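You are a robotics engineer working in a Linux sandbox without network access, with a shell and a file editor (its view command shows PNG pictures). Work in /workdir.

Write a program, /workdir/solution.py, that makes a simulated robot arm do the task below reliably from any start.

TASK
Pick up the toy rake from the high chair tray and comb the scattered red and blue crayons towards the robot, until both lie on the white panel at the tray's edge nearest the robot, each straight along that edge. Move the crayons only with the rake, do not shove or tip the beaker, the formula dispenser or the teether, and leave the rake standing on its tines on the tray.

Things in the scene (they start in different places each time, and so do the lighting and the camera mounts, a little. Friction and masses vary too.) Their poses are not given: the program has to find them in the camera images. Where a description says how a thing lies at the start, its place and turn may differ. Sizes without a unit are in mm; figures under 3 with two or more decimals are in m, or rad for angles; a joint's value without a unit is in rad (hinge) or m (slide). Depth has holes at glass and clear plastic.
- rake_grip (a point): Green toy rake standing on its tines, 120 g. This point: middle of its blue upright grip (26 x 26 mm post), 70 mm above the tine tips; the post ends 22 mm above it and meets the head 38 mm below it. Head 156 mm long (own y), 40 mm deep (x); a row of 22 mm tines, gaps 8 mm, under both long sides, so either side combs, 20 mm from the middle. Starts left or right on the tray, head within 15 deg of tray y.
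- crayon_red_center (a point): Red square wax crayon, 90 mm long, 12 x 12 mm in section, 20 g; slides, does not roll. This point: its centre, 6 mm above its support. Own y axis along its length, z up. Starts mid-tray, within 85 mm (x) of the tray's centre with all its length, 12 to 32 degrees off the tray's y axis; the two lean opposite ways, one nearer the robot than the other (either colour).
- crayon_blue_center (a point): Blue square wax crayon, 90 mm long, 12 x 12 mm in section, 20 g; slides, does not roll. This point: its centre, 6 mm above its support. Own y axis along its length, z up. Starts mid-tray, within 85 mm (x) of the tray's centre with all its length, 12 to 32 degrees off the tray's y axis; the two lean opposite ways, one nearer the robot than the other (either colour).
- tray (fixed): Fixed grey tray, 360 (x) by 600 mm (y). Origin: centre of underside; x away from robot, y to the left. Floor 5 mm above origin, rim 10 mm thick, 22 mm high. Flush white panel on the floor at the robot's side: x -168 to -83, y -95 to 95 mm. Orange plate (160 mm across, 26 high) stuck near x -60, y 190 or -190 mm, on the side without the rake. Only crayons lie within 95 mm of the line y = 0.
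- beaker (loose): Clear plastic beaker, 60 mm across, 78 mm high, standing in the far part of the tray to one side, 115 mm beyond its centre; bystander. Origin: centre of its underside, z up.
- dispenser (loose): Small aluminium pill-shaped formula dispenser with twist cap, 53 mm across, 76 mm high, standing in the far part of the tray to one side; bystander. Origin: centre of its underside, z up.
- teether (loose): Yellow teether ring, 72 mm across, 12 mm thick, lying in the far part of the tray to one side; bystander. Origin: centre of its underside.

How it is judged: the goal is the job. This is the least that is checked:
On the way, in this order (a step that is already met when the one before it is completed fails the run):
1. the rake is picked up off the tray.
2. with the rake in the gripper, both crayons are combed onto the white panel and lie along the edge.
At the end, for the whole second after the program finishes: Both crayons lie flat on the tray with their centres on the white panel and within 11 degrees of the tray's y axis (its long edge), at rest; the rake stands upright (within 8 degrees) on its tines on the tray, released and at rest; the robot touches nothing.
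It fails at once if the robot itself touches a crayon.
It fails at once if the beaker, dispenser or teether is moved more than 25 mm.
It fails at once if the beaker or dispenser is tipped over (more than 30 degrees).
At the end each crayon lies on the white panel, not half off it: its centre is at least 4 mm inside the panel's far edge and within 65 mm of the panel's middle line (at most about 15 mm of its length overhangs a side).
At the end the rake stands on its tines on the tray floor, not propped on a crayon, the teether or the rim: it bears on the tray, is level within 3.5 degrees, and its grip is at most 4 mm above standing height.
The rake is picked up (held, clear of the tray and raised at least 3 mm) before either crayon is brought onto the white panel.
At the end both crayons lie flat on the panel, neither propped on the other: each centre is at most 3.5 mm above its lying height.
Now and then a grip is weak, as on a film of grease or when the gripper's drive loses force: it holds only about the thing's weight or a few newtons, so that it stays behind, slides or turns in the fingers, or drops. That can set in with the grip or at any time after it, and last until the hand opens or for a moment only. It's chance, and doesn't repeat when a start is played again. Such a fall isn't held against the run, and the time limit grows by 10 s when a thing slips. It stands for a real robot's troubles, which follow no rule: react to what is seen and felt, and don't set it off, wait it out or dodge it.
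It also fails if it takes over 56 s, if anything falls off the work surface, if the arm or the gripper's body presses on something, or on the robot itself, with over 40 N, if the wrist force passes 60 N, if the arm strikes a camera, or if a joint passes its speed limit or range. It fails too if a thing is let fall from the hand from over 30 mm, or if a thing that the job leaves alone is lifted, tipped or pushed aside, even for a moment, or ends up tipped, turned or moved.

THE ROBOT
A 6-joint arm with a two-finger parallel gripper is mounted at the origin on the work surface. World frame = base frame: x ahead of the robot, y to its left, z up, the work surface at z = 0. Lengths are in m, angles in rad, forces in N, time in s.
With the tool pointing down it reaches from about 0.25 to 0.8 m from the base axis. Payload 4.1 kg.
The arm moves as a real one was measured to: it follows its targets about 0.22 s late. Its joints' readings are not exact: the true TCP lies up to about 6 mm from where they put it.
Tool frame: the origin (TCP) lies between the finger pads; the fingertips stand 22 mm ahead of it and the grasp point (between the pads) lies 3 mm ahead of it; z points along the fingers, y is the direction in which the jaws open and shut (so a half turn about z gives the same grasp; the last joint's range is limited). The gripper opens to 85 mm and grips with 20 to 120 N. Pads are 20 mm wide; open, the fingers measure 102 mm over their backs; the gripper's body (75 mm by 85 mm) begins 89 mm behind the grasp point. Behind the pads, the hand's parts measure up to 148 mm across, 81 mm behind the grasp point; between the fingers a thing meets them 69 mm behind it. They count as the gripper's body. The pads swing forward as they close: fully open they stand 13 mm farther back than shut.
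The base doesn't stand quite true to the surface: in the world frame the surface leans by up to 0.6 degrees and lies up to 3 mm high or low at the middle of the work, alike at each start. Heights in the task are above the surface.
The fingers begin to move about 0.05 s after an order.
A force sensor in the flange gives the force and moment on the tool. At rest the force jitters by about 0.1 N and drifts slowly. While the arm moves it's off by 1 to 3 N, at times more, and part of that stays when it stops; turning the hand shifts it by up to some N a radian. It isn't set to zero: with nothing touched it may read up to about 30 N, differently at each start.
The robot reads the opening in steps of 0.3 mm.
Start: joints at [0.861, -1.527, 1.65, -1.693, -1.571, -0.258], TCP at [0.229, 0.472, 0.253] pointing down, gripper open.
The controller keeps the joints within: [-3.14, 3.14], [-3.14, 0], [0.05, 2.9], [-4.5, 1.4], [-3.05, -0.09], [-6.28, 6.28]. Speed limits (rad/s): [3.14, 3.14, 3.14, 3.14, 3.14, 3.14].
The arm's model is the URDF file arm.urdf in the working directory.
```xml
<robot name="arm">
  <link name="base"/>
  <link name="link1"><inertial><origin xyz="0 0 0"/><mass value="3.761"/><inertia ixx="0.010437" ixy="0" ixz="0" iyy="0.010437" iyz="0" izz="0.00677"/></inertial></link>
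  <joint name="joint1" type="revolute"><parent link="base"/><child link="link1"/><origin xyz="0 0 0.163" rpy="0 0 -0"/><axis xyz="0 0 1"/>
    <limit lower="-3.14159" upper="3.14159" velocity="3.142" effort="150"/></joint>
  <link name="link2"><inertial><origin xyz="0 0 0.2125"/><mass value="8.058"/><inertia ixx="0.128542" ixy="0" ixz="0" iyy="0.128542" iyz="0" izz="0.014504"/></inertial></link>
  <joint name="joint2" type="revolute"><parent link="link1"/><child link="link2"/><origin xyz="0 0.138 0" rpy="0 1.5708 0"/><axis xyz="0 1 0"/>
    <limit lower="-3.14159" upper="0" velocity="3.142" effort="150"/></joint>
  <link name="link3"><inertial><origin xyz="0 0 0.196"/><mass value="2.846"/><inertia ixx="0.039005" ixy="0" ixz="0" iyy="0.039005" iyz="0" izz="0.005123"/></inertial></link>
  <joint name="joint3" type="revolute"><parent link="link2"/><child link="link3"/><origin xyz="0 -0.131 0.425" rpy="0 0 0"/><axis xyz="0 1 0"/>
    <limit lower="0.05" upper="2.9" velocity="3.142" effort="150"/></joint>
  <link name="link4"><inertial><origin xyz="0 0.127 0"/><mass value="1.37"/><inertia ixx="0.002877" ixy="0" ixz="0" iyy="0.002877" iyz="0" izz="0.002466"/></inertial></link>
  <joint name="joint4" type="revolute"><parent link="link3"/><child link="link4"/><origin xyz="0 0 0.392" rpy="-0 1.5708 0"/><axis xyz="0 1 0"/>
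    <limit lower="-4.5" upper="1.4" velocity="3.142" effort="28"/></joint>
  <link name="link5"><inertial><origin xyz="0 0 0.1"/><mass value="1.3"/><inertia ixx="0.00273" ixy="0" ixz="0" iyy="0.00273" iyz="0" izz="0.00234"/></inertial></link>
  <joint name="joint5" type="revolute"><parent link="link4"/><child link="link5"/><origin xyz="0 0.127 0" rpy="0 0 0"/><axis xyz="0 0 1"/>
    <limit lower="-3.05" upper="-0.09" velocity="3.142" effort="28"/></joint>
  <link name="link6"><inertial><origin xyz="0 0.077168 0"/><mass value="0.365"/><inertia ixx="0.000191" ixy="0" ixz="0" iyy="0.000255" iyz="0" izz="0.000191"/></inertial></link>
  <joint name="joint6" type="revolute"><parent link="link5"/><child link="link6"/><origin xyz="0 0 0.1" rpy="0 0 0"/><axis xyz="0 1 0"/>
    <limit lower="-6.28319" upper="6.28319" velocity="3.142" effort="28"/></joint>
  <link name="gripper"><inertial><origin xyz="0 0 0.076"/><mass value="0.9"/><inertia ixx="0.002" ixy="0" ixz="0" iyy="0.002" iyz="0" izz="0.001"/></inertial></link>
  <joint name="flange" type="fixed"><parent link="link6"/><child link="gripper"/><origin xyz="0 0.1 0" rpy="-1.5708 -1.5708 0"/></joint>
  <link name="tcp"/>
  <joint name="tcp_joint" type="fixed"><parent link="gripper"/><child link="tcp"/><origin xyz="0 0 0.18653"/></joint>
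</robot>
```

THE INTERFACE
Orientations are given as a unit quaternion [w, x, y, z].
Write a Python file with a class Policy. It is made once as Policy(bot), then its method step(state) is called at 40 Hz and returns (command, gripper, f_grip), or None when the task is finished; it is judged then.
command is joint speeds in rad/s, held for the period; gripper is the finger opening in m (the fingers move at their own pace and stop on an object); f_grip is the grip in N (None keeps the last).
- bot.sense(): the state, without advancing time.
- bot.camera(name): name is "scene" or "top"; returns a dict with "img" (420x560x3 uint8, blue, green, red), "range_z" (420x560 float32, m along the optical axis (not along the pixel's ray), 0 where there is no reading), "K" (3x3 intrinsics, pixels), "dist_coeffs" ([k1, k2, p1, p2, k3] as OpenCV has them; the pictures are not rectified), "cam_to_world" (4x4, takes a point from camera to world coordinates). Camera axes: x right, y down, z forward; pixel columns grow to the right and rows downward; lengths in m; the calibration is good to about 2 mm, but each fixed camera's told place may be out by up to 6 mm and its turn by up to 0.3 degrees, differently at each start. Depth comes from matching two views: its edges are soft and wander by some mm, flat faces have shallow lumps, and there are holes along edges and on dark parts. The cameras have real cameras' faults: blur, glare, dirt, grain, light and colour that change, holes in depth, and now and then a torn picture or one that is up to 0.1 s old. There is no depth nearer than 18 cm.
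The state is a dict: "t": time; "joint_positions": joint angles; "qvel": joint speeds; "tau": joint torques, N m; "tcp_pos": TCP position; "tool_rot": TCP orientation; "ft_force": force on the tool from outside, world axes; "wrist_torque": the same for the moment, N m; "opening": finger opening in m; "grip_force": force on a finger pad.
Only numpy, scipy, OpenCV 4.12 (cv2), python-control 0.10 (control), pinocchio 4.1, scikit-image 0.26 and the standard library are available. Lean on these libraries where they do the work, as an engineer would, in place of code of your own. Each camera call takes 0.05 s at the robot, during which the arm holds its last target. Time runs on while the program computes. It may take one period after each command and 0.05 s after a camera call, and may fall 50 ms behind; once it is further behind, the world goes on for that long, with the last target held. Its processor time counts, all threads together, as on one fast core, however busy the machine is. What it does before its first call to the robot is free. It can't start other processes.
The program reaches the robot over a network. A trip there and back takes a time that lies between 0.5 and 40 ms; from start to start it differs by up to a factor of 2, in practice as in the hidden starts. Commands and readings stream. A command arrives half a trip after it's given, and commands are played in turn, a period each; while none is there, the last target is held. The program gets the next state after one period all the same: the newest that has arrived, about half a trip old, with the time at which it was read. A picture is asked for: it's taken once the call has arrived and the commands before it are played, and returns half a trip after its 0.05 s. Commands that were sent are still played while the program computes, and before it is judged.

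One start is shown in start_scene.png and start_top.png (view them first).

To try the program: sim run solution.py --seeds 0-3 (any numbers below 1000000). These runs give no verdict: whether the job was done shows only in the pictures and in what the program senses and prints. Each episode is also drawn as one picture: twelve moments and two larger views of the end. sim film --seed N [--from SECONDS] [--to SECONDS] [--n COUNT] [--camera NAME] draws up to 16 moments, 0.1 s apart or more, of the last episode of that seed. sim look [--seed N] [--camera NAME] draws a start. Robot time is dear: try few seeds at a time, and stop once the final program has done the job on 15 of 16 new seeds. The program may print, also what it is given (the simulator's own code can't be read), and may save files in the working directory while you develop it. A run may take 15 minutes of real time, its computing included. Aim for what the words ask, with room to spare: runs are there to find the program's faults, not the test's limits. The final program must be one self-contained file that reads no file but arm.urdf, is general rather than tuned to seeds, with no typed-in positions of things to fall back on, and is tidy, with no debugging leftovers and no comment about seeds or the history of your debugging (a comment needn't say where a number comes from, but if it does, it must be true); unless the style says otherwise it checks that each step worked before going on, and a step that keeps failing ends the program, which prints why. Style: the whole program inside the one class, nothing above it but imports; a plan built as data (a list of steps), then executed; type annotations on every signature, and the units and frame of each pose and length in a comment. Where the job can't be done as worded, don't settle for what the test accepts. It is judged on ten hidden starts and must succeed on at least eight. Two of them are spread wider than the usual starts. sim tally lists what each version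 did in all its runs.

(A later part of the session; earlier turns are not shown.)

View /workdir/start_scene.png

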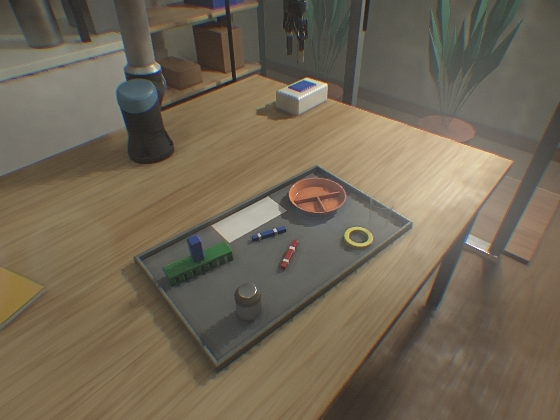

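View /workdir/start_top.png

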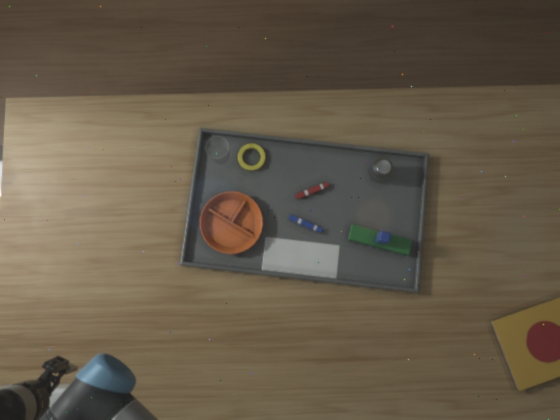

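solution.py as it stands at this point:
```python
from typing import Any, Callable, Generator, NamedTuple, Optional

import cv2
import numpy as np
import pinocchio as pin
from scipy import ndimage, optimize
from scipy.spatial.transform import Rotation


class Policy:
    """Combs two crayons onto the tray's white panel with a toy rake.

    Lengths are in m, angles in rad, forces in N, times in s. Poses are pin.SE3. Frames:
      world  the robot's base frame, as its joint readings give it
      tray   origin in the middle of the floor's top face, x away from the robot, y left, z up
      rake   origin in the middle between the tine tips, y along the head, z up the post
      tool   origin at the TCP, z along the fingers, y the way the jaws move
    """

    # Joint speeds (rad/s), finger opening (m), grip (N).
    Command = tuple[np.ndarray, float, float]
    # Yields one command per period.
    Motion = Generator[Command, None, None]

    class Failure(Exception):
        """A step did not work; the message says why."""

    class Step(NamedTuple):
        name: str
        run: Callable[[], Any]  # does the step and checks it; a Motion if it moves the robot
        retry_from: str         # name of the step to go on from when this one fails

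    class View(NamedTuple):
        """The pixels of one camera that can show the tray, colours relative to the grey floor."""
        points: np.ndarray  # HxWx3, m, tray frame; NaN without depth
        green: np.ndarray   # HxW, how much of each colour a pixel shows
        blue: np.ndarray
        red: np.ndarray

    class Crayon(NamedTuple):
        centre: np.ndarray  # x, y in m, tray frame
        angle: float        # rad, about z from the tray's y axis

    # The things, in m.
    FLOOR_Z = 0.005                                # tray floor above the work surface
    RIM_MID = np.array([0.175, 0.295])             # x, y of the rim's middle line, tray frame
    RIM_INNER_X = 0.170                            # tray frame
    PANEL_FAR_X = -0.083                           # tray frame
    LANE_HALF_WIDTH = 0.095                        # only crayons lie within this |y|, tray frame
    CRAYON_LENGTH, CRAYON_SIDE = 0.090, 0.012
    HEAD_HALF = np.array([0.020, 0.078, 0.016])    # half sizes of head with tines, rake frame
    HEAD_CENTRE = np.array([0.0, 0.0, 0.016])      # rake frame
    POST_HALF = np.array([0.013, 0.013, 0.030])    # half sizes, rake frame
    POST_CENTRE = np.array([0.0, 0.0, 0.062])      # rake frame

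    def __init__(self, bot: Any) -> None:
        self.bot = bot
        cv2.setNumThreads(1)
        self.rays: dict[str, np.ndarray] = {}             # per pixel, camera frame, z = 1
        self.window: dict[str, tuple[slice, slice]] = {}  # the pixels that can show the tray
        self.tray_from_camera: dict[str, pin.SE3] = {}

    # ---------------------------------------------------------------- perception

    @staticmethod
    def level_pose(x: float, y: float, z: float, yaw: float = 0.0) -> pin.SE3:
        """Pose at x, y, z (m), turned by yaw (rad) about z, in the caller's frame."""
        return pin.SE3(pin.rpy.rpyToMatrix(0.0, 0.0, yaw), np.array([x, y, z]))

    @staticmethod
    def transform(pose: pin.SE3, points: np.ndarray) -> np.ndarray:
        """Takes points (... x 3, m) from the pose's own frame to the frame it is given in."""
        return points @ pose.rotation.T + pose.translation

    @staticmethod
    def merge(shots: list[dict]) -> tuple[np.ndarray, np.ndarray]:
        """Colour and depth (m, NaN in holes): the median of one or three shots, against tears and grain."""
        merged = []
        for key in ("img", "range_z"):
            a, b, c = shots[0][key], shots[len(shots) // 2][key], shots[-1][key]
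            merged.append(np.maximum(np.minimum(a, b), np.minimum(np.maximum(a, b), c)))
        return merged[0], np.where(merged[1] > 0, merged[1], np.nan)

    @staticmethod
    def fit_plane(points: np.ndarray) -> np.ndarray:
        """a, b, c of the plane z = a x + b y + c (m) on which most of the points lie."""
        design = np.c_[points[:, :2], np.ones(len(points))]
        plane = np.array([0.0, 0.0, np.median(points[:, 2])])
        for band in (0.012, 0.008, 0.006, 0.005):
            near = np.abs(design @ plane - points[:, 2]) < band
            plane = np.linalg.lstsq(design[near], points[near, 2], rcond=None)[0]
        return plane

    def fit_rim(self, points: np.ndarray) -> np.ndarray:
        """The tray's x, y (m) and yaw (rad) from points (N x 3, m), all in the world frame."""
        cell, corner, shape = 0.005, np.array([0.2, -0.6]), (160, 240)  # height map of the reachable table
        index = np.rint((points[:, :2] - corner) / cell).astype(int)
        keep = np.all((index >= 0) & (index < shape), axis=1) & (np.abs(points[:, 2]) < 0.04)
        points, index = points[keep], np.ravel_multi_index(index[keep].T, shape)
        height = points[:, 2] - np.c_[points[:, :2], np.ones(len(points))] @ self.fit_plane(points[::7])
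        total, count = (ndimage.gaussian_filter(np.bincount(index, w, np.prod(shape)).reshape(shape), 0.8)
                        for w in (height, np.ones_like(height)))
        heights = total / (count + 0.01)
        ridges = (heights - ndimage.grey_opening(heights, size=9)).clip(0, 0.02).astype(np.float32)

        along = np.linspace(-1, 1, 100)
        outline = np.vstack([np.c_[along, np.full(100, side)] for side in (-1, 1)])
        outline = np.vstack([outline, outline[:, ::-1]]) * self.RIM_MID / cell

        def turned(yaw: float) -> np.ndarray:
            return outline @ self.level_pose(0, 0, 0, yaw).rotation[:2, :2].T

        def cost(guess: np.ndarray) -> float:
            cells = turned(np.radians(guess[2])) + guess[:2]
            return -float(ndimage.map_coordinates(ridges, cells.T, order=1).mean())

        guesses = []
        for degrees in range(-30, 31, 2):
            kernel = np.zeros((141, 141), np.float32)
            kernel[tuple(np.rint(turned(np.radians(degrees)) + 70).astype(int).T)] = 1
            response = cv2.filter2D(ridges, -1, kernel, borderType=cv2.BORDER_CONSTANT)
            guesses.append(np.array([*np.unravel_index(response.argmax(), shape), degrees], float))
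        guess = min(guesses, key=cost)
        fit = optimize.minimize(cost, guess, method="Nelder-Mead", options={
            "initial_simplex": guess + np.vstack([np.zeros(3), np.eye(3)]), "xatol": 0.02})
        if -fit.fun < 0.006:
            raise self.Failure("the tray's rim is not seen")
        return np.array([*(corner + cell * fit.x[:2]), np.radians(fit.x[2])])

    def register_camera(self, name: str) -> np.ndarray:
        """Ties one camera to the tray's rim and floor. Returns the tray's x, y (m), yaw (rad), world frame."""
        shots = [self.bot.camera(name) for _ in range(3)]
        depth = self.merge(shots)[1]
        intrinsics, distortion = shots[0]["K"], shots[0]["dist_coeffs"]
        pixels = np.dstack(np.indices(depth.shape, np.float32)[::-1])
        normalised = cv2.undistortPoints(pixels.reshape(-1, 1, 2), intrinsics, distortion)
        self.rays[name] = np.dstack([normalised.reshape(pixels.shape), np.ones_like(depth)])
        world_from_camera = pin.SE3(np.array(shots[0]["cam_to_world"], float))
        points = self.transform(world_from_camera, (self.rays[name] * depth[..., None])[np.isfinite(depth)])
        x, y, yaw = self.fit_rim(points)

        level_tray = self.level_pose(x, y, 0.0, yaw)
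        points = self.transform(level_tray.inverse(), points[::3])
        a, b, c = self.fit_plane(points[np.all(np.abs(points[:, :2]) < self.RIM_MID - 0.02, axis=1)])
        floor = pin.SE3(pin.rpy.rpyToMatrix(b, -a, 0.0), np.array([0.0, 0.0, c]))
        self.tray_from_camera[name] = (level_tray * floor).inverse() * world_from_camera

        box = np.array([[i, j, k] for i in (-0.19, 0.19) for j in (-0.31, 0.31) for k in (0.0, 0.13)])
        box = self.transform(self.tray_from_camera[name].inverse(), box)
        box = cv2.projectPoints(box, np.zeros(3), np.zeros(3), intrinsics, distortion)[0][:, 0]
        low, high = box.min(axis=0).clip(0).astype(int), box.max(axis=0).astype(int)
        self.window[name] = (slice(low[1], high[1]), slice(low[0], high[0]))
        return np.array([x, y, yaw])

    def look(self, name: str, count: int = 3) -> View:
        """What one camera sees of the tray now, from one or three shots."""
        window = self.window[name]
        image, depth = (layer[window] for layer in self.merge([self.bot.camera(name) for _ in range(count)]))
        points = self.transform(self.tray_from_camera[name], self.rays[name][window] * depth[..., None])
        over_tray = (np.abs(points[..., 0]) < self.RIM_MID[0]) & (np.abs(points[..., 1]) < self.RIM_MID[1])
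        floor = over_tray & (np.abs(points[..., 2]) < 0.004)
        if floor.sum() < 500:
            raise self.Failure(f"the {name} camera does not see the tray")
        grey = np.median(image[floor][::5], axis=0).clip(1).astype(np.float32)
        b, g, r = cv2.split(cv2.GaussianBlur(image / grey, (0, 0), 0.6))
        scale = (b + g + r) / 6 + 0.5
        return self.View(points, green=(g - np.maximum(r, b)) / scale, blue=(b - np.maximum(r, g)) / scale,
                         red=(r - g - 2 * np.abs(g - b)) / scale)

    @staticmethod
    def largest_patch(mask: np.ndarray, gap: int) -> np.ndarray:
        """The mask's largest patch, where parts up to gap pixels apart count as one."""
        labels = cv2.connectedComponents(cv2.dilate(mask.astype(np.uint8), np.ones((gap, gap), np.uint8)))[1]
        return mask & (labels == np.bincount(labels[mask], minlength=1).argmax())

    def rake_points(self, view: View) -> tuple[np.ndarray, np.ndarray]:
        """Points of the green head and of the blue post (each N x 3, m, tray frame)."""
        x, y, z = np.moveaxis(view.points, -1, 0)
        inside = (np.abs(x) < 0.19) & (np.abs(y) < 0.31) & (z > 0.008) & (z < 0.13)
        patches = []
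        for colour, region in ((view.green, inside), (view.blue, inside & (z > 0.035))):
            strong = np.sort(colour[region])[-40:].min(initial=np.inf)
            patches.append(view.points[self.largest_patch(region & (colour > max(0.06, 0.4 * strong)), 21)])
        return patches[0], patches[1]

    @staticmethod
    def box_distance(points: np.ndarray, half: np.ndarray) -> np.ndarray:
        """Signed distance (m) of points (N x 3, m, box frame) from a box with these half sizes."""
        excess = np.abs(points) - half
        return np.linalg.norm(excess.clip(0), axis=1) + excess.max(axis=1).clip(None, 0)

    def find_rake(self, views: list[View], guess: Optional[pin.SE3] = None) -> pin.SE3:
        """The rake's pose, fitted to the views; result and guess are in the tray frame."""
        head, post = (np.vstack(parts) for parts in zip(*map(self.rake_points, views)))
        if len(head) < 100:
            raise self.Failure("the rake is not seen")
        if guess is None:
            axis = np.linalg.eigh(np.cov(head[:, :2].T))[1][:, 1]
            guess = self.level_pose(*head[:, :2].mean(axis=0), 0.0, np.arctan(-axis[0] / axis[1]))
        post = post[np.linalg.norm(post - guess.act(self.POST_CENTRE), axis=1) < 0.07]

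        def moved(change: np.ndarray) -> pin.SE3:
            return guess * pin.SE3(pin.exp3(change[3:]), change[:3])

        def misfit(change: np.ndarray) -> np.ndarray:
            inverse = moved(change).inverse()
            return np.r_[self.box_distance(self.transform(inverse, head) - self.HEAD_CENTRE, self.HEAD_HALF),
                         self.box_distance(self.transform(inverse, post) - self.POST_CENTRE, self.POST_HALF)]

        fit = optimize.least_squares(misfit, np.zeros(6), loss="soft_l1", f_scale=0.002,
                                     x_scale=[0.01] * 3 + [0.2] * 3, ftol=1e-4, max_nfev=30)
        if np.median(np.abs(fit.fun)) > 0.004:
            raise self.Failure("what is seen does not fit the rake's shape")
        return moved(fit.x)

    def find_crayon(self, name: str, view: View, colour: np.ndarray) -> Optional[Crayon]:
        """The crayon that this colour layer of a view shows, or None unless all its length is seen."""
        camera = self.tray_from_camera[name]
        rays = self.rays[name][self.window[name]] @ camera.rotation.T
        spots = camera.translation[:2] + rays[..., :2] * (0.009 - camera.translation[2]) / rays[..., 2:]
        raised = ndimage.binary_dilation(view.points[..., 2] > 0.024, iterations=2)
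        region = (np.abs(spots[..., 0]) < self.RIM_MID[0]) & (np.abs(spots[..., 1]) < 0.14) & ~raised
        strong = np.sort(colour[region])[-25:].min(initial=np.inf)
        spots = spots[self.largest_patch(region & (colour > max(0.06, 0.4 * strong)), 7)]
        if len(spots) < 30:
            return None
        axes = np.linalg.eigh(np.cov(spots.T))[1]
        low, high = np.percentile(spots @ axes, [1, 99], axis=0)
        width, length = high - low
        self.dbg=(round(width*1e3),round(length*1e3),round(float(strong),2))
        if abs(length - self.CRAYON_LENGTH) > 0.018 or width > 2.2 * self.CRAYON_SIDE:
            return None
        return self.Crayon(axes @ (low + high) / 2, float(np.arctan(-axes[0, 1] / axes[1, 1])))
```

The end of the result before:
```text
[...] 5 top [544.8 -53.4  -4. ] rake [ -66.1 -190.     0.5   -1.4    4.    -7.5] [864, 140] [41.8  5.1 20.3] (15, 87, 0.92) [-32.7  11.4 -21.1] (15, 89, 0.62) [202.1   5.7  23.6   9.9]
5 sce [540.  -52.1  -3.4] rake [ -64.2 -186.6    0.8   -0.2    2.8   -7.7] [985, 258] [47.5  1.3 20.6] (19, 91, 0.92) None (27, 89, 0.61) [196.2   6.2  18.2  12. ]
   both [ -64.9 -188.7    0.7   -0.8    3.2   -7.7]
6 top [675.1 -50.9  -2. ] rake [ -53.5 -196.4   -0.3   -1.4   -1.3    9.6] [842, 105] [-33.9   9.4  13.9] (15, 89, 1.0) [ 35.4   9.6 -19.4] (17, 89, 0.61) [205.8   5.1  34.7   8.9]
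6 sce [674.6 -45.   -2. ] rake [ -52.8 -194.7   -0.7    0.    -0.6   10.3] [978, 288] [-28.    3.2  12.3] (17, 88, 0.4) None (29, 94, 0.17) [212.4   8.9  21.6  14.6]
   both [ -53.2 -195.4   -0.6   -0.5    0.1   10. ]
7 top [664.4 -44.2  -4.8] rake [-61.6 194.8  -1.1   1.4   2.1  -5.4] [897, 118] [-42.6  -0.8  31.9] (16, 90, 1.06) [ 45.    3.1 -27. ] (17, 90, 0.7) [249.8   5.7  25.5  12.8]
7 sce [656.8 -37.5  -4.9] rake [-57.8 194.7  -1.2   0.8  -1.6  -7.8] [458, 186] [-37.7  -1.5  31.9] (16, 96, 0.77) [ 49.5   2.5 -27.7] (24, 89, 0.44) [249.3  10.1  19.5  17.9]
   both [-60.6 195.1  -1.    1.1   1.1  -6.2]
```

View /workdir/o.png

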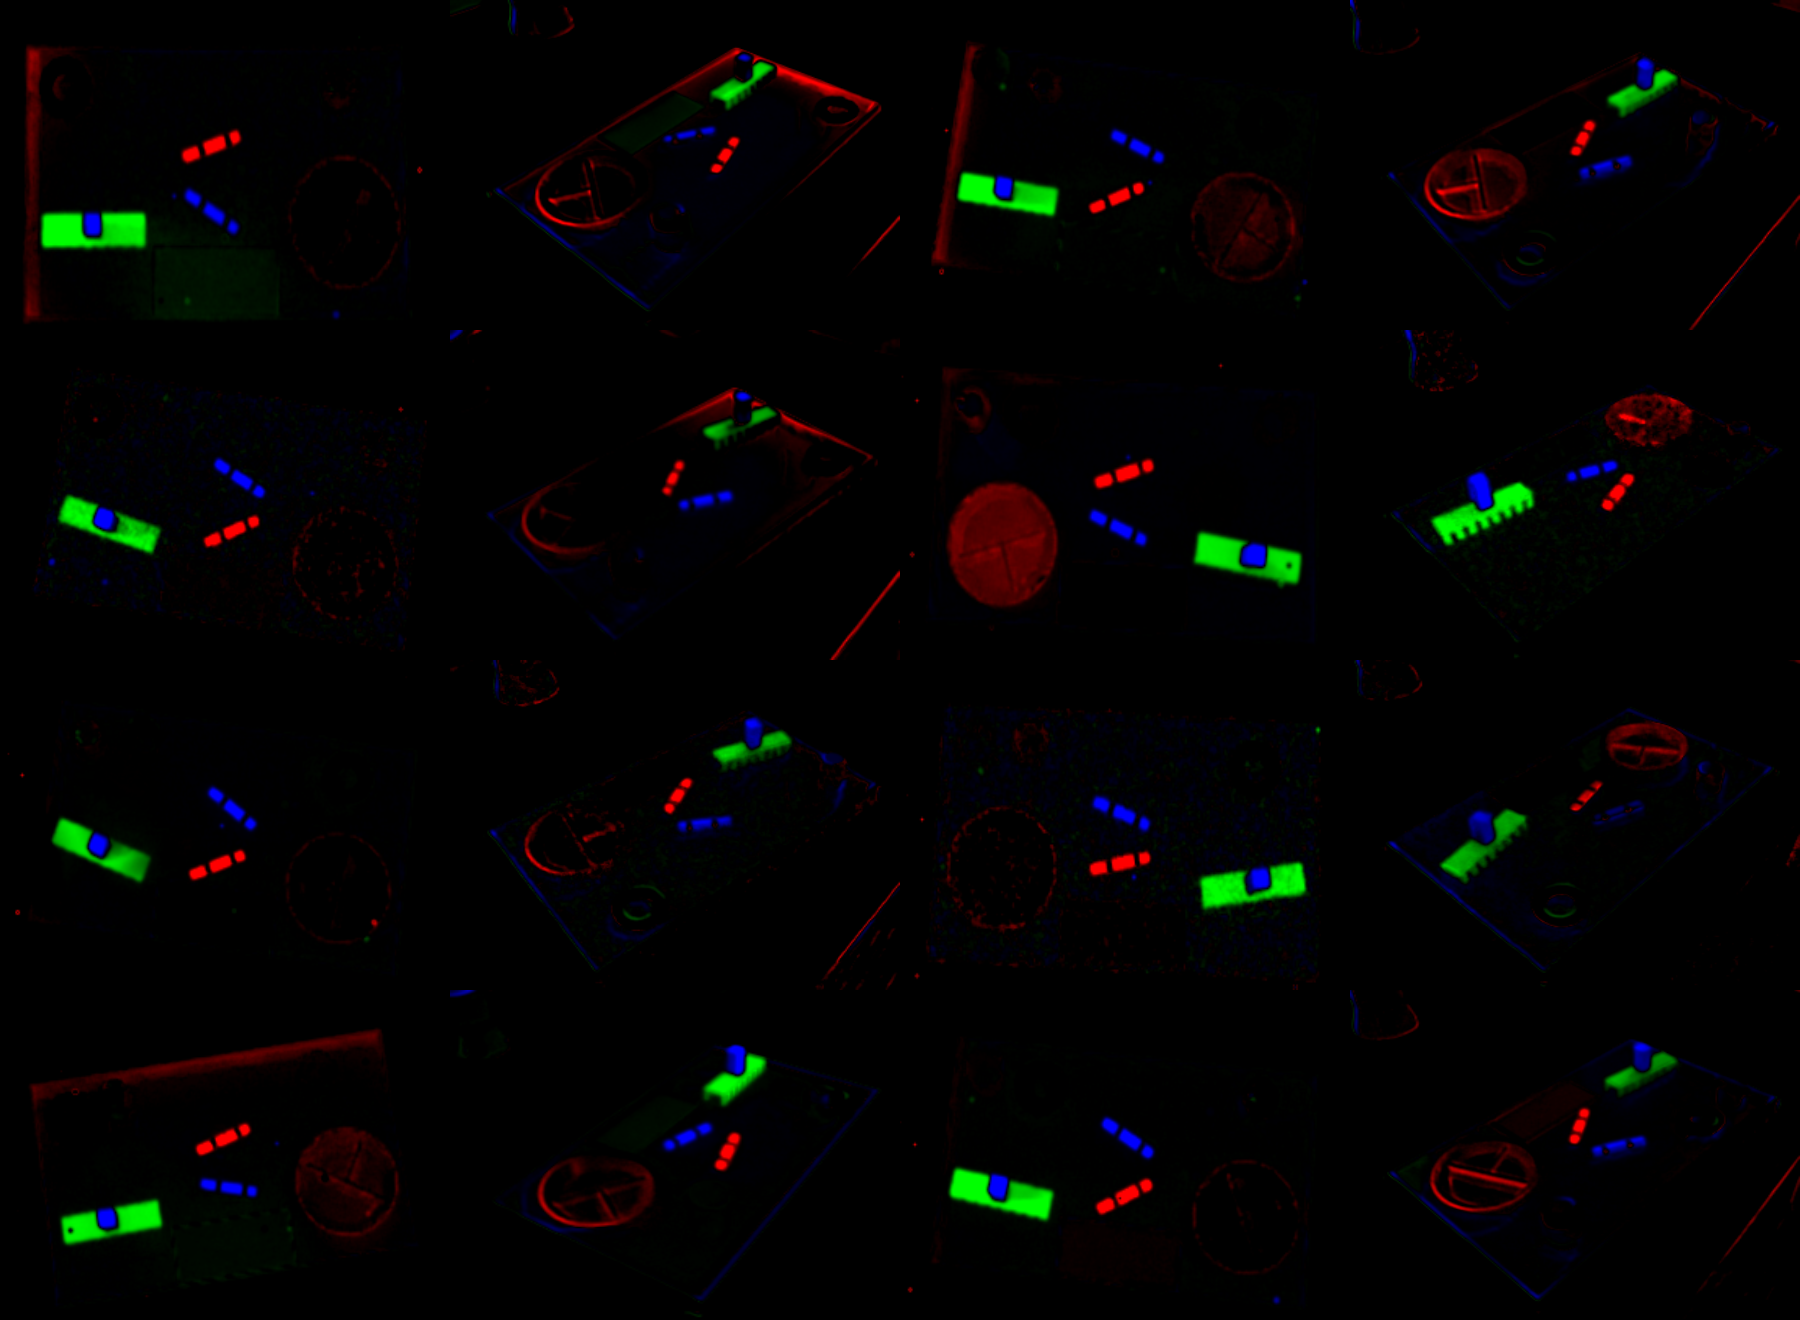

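```bash
cd /workdir; python3 - <<'E'
s=open('solution.py').read()
s=s.replace("        self.dbg=(round(width*1e3),round(length*1e3),round(float(strong),2))\n","")
s=s.replace("width > 2.2 * self","width > 3 * self")
s=s.replace("red=(r - g - 2 * np.abs(g - b)) / scale)","red=(r - np.maximum(g, b) - 3 * (g - b).clip(0)) / scale)  # the last term rejects orange")
a=s.index("    def __init__"); b=s.index("    # ---------------------------------------------------------------- perception")
s=s[:a]+'''    # The way of working. Heights are in m above the tray floor.
    PERIOD = 0.025          # s
    OPEN, SHUT = 0.085, 0.0  # m, finger orders
    GRIP = 30.0             # N
    # The tool's pose in the rake frame: pointing down, jaws across the head, pads deep on the post.
    GRASP = pin.SE3(np.array([[0.0, 1.0, 0.0], [1.0, 0.0, 0.0], [0.0, 0.0, -1.0]]), np.array([0.0, 0.0, 0.069]))
    HOVER = 0.075           # m, how far above the grasp the fingertips clear the post
    CARRY_HEIGHT = 0.024    # of the tine tips: clear of the crayons, yet a short fall
    COMB_HEIGHT = 0.004     # of the tine tips
    RIM_GAP = 0.014         # m, left between the rim and the nearer crayon
    PARK_X = 0.010          # m, tray frame: where the rake is left, clear of the view of the panel
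    TOUCH_FORCE = 4.0       # N
    BLOCKED_FORCE = 20.0    # N
    MAX_FAILURES = 4        # of any one step

    def __init__(self, bot: Any) -> None:
        self.bot = bot
        cv2.setNumThreads(1)
        self.model = pin.buildModelFromUrdf("arm.urdf")
        self.data = self.model.createData()
        self.tcp = self.model.getFrameId("tcp")
        self.rays: dict[str, np.ndarray] = {}             # per pixel, camera frame, z = 1
        self.window: dict[str, tuple[slice, slice]] = {}  # the pixels that can show the tray
        self.tray_from_camera: dict[str, pin.SE3] = {}
        self.world_from_tray = pin.SE3.Identity()
        self.rake = pin.SE3.Identity()                    # as last surveyed, tray frame
        self.crayons: list[Policy.Crayon] = []
        self.state: dict = bot.sense()
        self.target = np.array(self.state["joint_positions"])  # rad, the sum of all commands sent
        self.home = self.tool_pose(self.target)           # world frame; out of both cameras' way
        self.opening = self.OPEN
        self.plan = [
            self.Step("find the tray", self.find_tray, "find the tray"),
            self.Step("survey", self.survey, "survey"),
            self.Step("reach for the rake", self.reach, "withdraw"),
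            self.Step("grip the rake", self.grip, "release the rake"),
            self.Step("lift the rake", self.lift, "set the rake down"),
            self.Step("carry it behind the crayons", self.carry, "set the rake down"),
            self.Step("feel for the floor", self.feel_floor, "set the rake down"),
            self.Step("comb", self.comb, "set the rake down"),
            self.Step("draw back", self.draw_back, "set the rake down"),
            self.Step("set the rake down", self.set_down, "set the rake down"),
            self.Step("release the rake", self.release, "release the rake"),
            self.Step("withdraw", self.withdraw, "withdraw"),
            self.Step("inspect", self.inspect, "survey"),
        ]
        self.commands = self.execute()

    def step(self, state: dict) -> Optional[Command]:
        self.state = state
        return next(self.commands, None)

    def execute(self) -> Motion:
        """Works through the plan; after a failure goes on from the step that the plan names."""
        names = [step.name for step in self.plan]
        failures = dict.fromkeys(names, 0)
        index = 0
        while index < len(self.plan):
            step = self.plan[index]
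            try:
                yield from step.run() or ()
                index += 1
            except self.Failure as failure:
                print(f"{self.state['t']:.1f} s: '{step.name}' failed: {failure}")
                yield from self.halt()
                failures[step.name] += 1
                if failures[step.name] == self.MAX_FAILURES:
                    print(f"Giving up: '{step.name}' failed {self.MAX_FAILURES} times, last because {failure}.")
                    return
                index = names.index(step.retry_from)
        print(f"{self.state['t']:.1f} s: done, the crayons lie along the panel and the rake stands.")

    # ---------------------------------------------------------------- steps

    def find_tray(self) -> None:
        top, scene = self.register_camera("top"), self.register_camera("scene")
        # From aside the rim hides the floor behind it and seems shifted: the rake ties that view to the top one.
        shift = (self.find_rake([self.look("top")]).translation
                 - self.find_rake([self.look("scene")]).translation)
        if np.linalg.norm(scene[:2] - top[:2]) > 0.035 or abs(scene[2] - top[2]) > 0.05 or np.linalg.norm(shift) > 0.02:
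            raise self.Failure("the cameras disagree about the tray's place")
        self.tray_from_camera["scene"] = self.level_pose(*shift[:2], 0.0) * self.tray_from_camera["scene"]
        scene[:2] -= self.level_pose(0, 0, 0, scene[2]).act(shift)[:2]
        x, y, yaw = (top + scene) / 2
        self.world_from_tray = self.level_pose(x, y, self.FLOOR_Z, yaw)

    def survey(self) -> None:
        """Finds the rake and the crayons while the arm is out of the way."""
        views = {name: self.look(name) for name in ("top", "scene")}
        self.rake = self.find_rake(list(views.values()))
        self.crayons = self.find_crayons(views)
        if self.tilt(self.rake) > np.radians(35):
            raise self.Failure("the rake has fallen over")
        if self.tilt(self.rake) < np.radians(6):
            self.rake = self.upright(self.rake, 0.0)

    def reach(self) -> Motion:
        yield from self.move(self.tool_for(self.rake * self.level_pose(0, 0, self.HOVER)), 0.35)
        yield from self.move(self.tool_for(self.rake), 0.09)
        yield from self.settle()

    def grip(self) -> Motion:
        yield from self.work_fingers(self.SHUT)
        self.check_fingers()

    def lift(self) -> Motion:
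        yield from self.move_rake(self.upright(self.rake, self.CARRY_HEIGHT), 0.06)
        yield from self.settle()
        held = self.held_pose()
        offset = held.actInv(self.find_rake([self.look("scene")], held).translation)
        self.check_rake(3)
        # The jaws have centred the post, so the offset along them is the error between cameras and arm.
        self.world_from_tray = self.world_from_tray * self.level_pose(*(-offset[0] * held.rotation[:2, 0]), 0.0)

    def carry(self) -> Motion:
        start, _ = self.stroke()
        # Get into the lane before passing between the things in the tray's far part.
        for x in (min(0.02, start[0]), start[0]):
            yield from self.move_rake(self.level_pose(x, start[1], self.CARRY_HEIGHT), 0.12, watch=True)
        yield from self.settle()
        self.check_rake(3)

    def feel_floor(self) -> Motion:
        height = yield from self.touch_down()
        print('floor',height)
        if abs(height) > 0.007:
            raise self.Failure(f"the tines meet something {height * 1000:.0f} mm above the floor")
        self.world_from_tray = self.world_from_tray * self.level_pose(0, 0, height)
        yield from self.move_rake(self.upright(self.held_pose(), self.COMB_HEIGHT), 0.03)

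    def comb(self) -> Motion:
        _, end = self.stroke()
        yield from self.move_rake(self.level_pose(*end, self.COMB_HEIGHT), 0.07)
        yield from self.settle()
        self.check_fingers()

    def draw_back(self) -> Motion:
        yield from self.move_rake(self.level_pose(self.PARK_X, 0.0, 2 * self.COMB_HEIGHT), 0.12)
        yield from self.settle()
        self.check_rake(3)
        self.crayons = self.find_crayons({"scene": self.look("scene")})
        self.check_crayons()

    def set_down(self) -> Motion:
        if self.state["opening"] > 0.015:
            print('down',(yield from self.touch_down()))

    def release(self) -> Motion:
        yield from self.work_fingers(self.OPEN)
        if self.state["opening"] < self.OPEN - 0.01:
            raise self.Failure("the fingers do not open")

    def withdraw(self) -> Motion:
        above = self.upright(self.held_pose(), self.HOVER + 0.01)
        yield from self.move(self.tool_for(above), 0.15)
        yield from self.move(self.home, 0.35)
        yield from self.settle()

    def inspect(self) -> None:
        self.survey()
        self.check_crayons()
        if self.tilt(self.rake) > 0.01:
            raise self.Failure("the rake does not stand level")

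    # ---------------------------------------------------------------- planning and checks

    def stroke(self) -> tuple[np.ndarray, np.ndarray]:
        """The rake's x, y (m, tray frame) at the start and the end of the combing stroke."""
        ends = np.array([c.centre + side * self.CRAYON_LENGTH / 2 * np.array([-np.sin(c.angle), np.cos(c.angle)])
                         for c in self.crayons for side in (-1, 1)])
        depth, play = self.HEAD_HALF[0], self.LANE_HALF_WIDTH - self.HEAD_HALF[1]
        start_x = min(ends[:, 0].max() + self.CRAYON_SIDE / 2 + 0.018 + depth, self.RIM_INNER_X - depth - 0.010)
        start_y = np.clip((ends[:, 1].min() + ends[:, 1].max()) / 2, -play, play)
        end_x = -self.RIM_INNER_X + self.RIM_GAP + 2 * self.CRAYON_SIDE + depth
        return np.array([start_x, start_y]), np.array([end_x, 0.0])

    def check_crayons(self) -> None:
        for colour, (centre, angle) in zip(("red", "blue"), self.crayons):
            if centre[0] > self.PANEL_FAR_X - 0.015 or abs(centre[1]) > 0.055 or abs(angle) > np.radians(7):
                raise self.Failure(f"the {colour} crayon lies at x {centre[0] * 1000:.0f} mm, "
                                   f"y {centre[1] * 1000:.0f} mm, {np.degrees(angle):.0f} deg off the edge")

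    def check_fingers(self) -> None:
        if abs(self.state["opening"] - 2 * self.POST_HALF[0]) > 0.005:
            raise self.Failure(f"the fingers stand {self.state['opening'] * 1000:.0f} mm apart, not on the post")

    def check_rake(self, shots: int) -> None:
        self.check_fingers()
        view = self.look("scene", shots)
        held = self.held_pose()
        seen = self.find_rake([view], held)
        self.log('rake',held,held.inverse()*seen,[len(a) for a in self.rake_points(view)])
        if held.translation[2]-seen.translation[2] > 0.012:
            raise self.Failure("slipped")

    # ---------------------------------------------------------------- motion

    def tool_pose(self, joints: np.ndarray) -> pin.SE3:
        """The tool's pose (world frame) at these joint angles (rad)."""
        pin.framesForwardKinematics(self.model, self.data, joints)
        return self.data.oMf[self.tcp].copy()

    def tool_for(self, rake: pin.SE3) -> pin.SE3:
        """The tool's pose (world frame) that holds the rake at this pose (tray frame)."""
        return self.world_from_tray * rake * self.GRASP

    def held_pose(self) -> pin.SE3:
        """Where a firmly held rake is now, tray frame."""
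        return self.world_from_tray.inverse() * self.tool_pose(self.state["joint_positions"]) * self.GRASP.inverse()

    def command(self, speeds: np.ndarray) -> Command:
        """The command for these joint speeds (rad/s), kept well within their limit."""
        speeds = speeds / max(1.0, np.abs(speeds).max() / 2.0)
        self.target = self.target + speeds * self.PERIOD
        return speeds, self.opening, self.GRIP

    def command_pose(self, pose: pin.SE3) -> Command:
        """The command that takes the tool's target to a pose (world frame) close by."""
        joints = self.target
        for _ in range(2):
            error = pin.log6(self.tool_pose(joints).actInv(pose)).vector
            joints = joints + np.linalg.solve(pin.computeFrameJacobian(self.model, self.data, joints, self.tcp), error)
        return self.command((joints - self.target) / self.PERIOD)

    def move(self, goal: pin.SE3, speed: float, watch: bool = False) -> Motion:
        """Moves the tool straight to goal (world frame) at a mean speed (m/s); watch keeps an eye on the rake."""
        start = self.tool_pose(self.target)
        travel, turn = goal.translation - start.translation, pin.log3(start.rotation.T @ goal.rotation)
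        duration = max(np.linalg.norm(travel) / speed, np.linalg.norm(turn) / 0.6, 0.3)
        ticks = int(np.ceil(duration / self.PERIOD))
        rest = self.state["ft_force"]
        for tick in range(1, ticks + 1):
            share = (1 - np.cos(np.pi * tick / ticks)) / 2
            yield self.command_pose(pin.SE3(start.rotation @ pin.exp3(share * turn), start.translation + share * travel))
            if np.linalg.norm(self.state["ft_force"] - rest) > self.BLOCKED_FORCE:
                raise self.Failure("the way is blocked")
            if watch and tick % 10 == 0:
                self.check_rake(1)

    def move_rake(self, goal: pin.SE3, speed: float, watch: bool = False) -> Motion:
        """Moves the held rake straight to goal (tray frame) at a mean speed (m/s)."""
        yield from self.move(self.tool_for(goal), speed, watch)

    def settle(self) -> Motion:
        """Waits for the arm to reach its target."""
        for _ in range(60):
            yield self.command(np.zeros(6))
            if np.abs(self.state["joint_positions"] - self.target).max() < 0.001:
                return
        raise self.Failure("the arm does not reach its target")

    def halt(self) -> Motion:
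        """Takes the target back to where the arm is, and lets the arm come to rest."""
        speeds = (self.state["joint_positions"] - self.target) / (3 * self.PERIOD)
        for tick in range(15):
            yield self.command(speeds if tick < 3 else np.zeros(6))

    def work_fingers(self, opening: float) -> Motion:
        """Orders an opening (m) and waits until the fingers have stopped."""
        self.opening = opening
        readings = []
        while len(readings) < 12 or (np.ptp(readings[-6:]) > 0.0005 and len(readings) < 80):
            yield self.command(np.zeros(6))
            readings.append(self.state["opening"])

    def touch_down(self) -> Generator[Command, None, float]:
        """Lowers the rake until it bears on something. Returns held_pose's height there (m, tray frame)."""
        pose = self.tool_pose(self.target)
        rest = self.state["ft_force"][2]
        while self.state["ft_force"][2] - rest < self.TOUCH_FORCE:
            height = self.held_pose().translation[2]
            if height < -0.008:
                return height
            pose = self.level_pose(0, 0, -self.PERIOD * (0.02 if height > 0.013 else 0.008)) * pose
            yield self.command_pose(pose)
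        height = self.held_pose().translation[2]
        yield from self.halt()
        return height

'''+s[b:]
s=s.replace('''    @staticmethod
    def transform(''','''    def upright(self, pose: pin.SE3, z: float) -> pin.SE3:
        """The pose set level at height z (m), in its own parent frame."""
        return self.level_pose(*pose.translation[:2], z, np.arctan2(-pose.rotation[0, 1], pose.rotation[1, 1]))

    @staticmethod
    def tilt(pose: pin.SE3) -> float:
        """Angle (rad) between the pose's z axis and that of its parent frame."""
        return float(np.arccos(np.clip(pose.rotation[2, 2], -1, 1)))

    @staticmethod
    def transform(''')
s+='''
    def find_crayons(self, views: dict[str, View]) -> list[Crayon]:
        """The red and the blue crayon, each from the first of the views that shows it whole."""
        crayons = []
        for colour in ("red", "blue"):
            sightings = (self.find_crayon(name, view, getattr(view, colour)) for name, view in views.items())
            crayons.append(next(filter(None, sightings), None))
            if crayons[-1] is None:
                raise self.Failure(f"the {colour} crayon is not seen")
        return crayons
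'''
s=s.replace("from scipy.spatial.transform import Rotation\n","")
open('solution.py','w').write(s)
E
cat > wrap.txt <<'E'

import pickle,os
np.set_printoptions(precision=1,suppress=True,linewidth=200)
Base=Policy
def ff(T): return np.r_[T.translation*1e3,np.degrees(pin.rpy.matrixToRpy(T.rotation))] if isinstance(T,pin.SE3) else T
class Rec:
    def __init__(s,b): s.b=b;s.shots=[]
    def sense(s): return s.b.sense()
    def camera(s,n):
        c=s.b.camera(n);s.shots.append((n,s.p.state['t'],s.p.cur,c));return c
class Policy(Base):
    def __init__(s,bot):
        s.rec=Rec(bot);s.rec.p=s;s.L=[];s.cur=''
        super().__init__(s.rec)
        def w(st):
            def r():
                s.cur=st.name;s.marks.append(f"{st.name.split()[0]}@{s.state['t']:.1f}");return st.run()
            return st._replace(run=r)
        s.marks=[];s.plan=[w(x) for x in s.plan]
    def log(s,*a): print(f"{s.state['t']:.2f}",s.cur[:6],*map(ff,a))
    def survey(s):
        super().survey();s.log(s.rake,[np.r_[c.centre*1e3,c.angle*57.3] for c in s.crayons])
    def step(s,st):
        c=super().step(st)
        s.L.append((st,s.target.copy(),s.cur))
        if c is None:
            print(*s.marks)
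            k='%d_%d'%tuple(s.rec.shots[0][3]['cam_to_world'][:2,3]*1e4)
            pickle.dump((s.L,s.rec.shots),open(f'data/r{k}.pkl','wb'));print('log',k)
        return c
E
cat solution.py wrap.txt > dev.py; sim run dev.py --seeds 0-1; ls pics
```

```text
seed 0: stopped at 22.87 s: the program stopped with an error, or used up its computing time (22.87 s, 0.12 s of it while the program computed)
  peaks (forces smoothed over 0.04 s; joint_speed as a share of its limit): {'wrist_N': 10.68, 'joint_speed': 0.42}
  printed:
    Traceback (most recent call last):
      File "/workdir/dev.py", line 551, in step
        pickle.dump((s.L,s.rec.shots),open(f'data/r{k}.pkl','wb'));print('log',k)
        ~~~~~~~~~~~^^^^^^^^^^^^^^^^^^^^^^^^^^^^^^^^^^^^^^^^^^^^^^^
    OSError: [Errno 27] File too large
    0.00 survey [-52.6 193.5   0.    0.    0.  -14.2] [array([-48.3,   7.3,  28.7]), array([ 41.6,  -5.1, -31. ])]
    5.33 lift t rake [-52.6 193.5  23.5  -0.    0.  -14.2] [-1.2  0.1  1.   0.8  2.3  0.4] [466, 106]
    5.95 carry  rake [-53.4 192.4  23.9  -0.    0.  -14.1] [-1.1  0.5  0.8  1.7  3.4  1.8] [447, 108]
    6.27 carry  rake [-47.9 178.3  23.9  -0.    0.  -13.1] [ 1.1 -1.5  0.6  0.5  1.   1.8] [437, 95]
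    6.58 carry  rake [-36.3 148.3  23.9  -0.    0.  -10.8] [ 0.9 -1.   0.6  1.1  2.7  0.5] [488, 120]
    6.89 carry  rake [-20.8 108.3  23.9  -0.    0.   -7.9] [ 2.3 -2.  -0.1  0.8  1.2  0.9] [479, 136]
    7.20 carry  rake [-4.5 65.9 23.9  0.   0.  -4.7] [ 2.3 -2.5 -1.8  0.5 -0.   0.9] [584, 151]
    7.52 carry  rake [ 9.2 29.8 23.9  0.   0.  -2.1] [ 1.8 -3.6 -0.6  0.3 -0.5 -0.4] [676, 154]
    8.06 carry  rake [22.9  2.5 23.9  0.   0.  -0.1] [ 2.5 -2.5 -1.1  1.1 -1.5  1.2] [760, 146]
    8.37 carry  rake [52.5  1.6 24.1  0.   0.  -0. ] [ 2.4 -4.3 -0.3  0.6 -0.7  0.5] [840, 170]
    8.68 carry  rake [92.6  1.5 24.   0.   0.  -0. ] [ 2.4 -5.4 -0.1  1.2 -0.1 -0.1] [882, 183]
    9.20 carry  rake [108.5   1.6  23.8   0.    0.   -0. ] [ 1.7 -5.5 -0.4  1.   0.1  0.2] [933, 178]
    floor 0.0008947727281545803
    16.93 draw b rake [ 9.6  0.   7.9  0.   0.  -0. ] [ 1.6 -3.8  0.   1.2  0.4 -0.4] [791, 168]
    down -0.00016429363018105603
    22.50 inspec [12.8 -3.2  0.   0.  -0.   0.1] [array([-149.2,    8.3,   -0.7]), array([-136.2,   -5.6,   -1.3])]
    22.5 s: done, the crayons lie along the panel and the rake stands.
    find@0.0 survey@0.0 reach@0.0 grip@3.9 lift@4.5 carry@5.3 feel@9.2 comb@12.0 draw@15.4 set@16.9 release@18.9 withdraw@19.5 inspect@22.5
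seed 1: stopped at 21.40 s: the program stopped with an error, or used up its computing time (21.4 s, 0.07 s of it while the program computed)
  peaks (forces smoothed over 0.04 s; joint_speed as a share of its limit): {'wrist_N': 5.41, 'joint_speed': 0.57}
  printed:
    Traceback (most recent call last):
      File "/workdir/dev.py", line 551, in step
        pickle.dump((s.L,s.rec.shots),open(f'data/r{k}.pkl','wb'));print('log',k)
        ~~~~~~~~~~~^^^^^^^^^^^^^^^^^^^^^^^^^^^^^^^^^^^^^^^^^^^^^^^
    OSError: [Errno 27] File too large
    0.00 survey [-62.5 189.7   0.    0.   -0.    2.3] [array([38.9, -7.8, 15.1]), array([-36.4,  -4.8, -17.4])]
    4.99 lift t rake [-62.6 189.7  23.6   0.    0.    2.3] [-2.7 -2.3  0.1  0.6  4.   2. ] [444, 157]
    5.62 carry  rake [-63.8 188.3  23.9   0.    0.    2.3] [-0.3 -4.9 -0.9  0.   2.6  2.6] [454, 149]
    5.93 carry  rake [-58.  175.1  23.9   0.    0.    2.2] [ 0.6 -3.5  1.1  0.7  1.4  2.6] [440, 163]
    6.24 carry  rake [-45.8 146.9  23.9   0.    0.    1.8] [ 0.1 -0.4 -3.   3.   2.2  1.5] [477, 162]
    6.56 carry  rake [-29.  108.1  23.9   0.    0.    1.4] [ 0.9 -1.3 -4.6  2.8  1.6 -0.9] [514, 176]
    6.88 carry  rake [-11.   66.3  23.9   0.    0.    0.9] [ 0.1 -1.1 -4.8  3.7  1.7 -0.7] [553, 184]
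    7.18 carry  rake [ 4.7 29.4 23.9  0.   0.   0.4] [ 1.8 -2.5 -6.   1.7 -0.5 -1.7] [615, 194]
    7.50 carry  rake [15.5  3.8 23.9  0.   0.   0.1] [ 0.9 -3.4 -6.1  1.3  0.   0.2] [658, 212]
    7.87 carry  rake [23.6 -5.9 23.8  0.   0.   0. ] [ 0.1 -2.3 -5.2  1.5  1.  -0.5] [665, 203]
    8.18 carry  rake [56.2 -6.6 24.1  0.   0.  -0. ] [-0.2 -2.3 -5.5  1.4  1.4 -0. ] [677, 207]
    8.84 carry  rake [94.3 -6.5 23.8  0.   0.  -0. ] [ 0.5 -2.2 -4.1  2.2  1.3 -0.1] [657, 207]
    floor 0.006608671733896898
    15.71 draw b rake [9.6 0.  7.8 0.  0.  0. ] [ 0.1 -2.1  1.5  2.   0.9 -0.3] [678, 216]
    down 0.00011855469992952394
    21.03 inspec [11.6 -3.6  0.   0.   0.  -0.5] [array([-134.4,   -0.3,    0.4]), array([-147.8,   -2.6,    0.4])]
    21.0 s: done, the crayons lie along the panel and the rake stands.
    find@0.0 survey@0.0 reach@0.0 grip@3.5 lift@4.1 carry@5.0 feel@8.8 comb@11.0 draw@14.2 set@15.7 release@17.7 withdraw@18.3 inspect@21.0
seed 0 drawn, picture: /workdir/pics/film_10_0.png
seed 1 drawn, picture: /workdir/pics/film_10_1.png
2 run
film_10_0.png
film_10_1.png
```

View /workdir/pics/film_10_1.png

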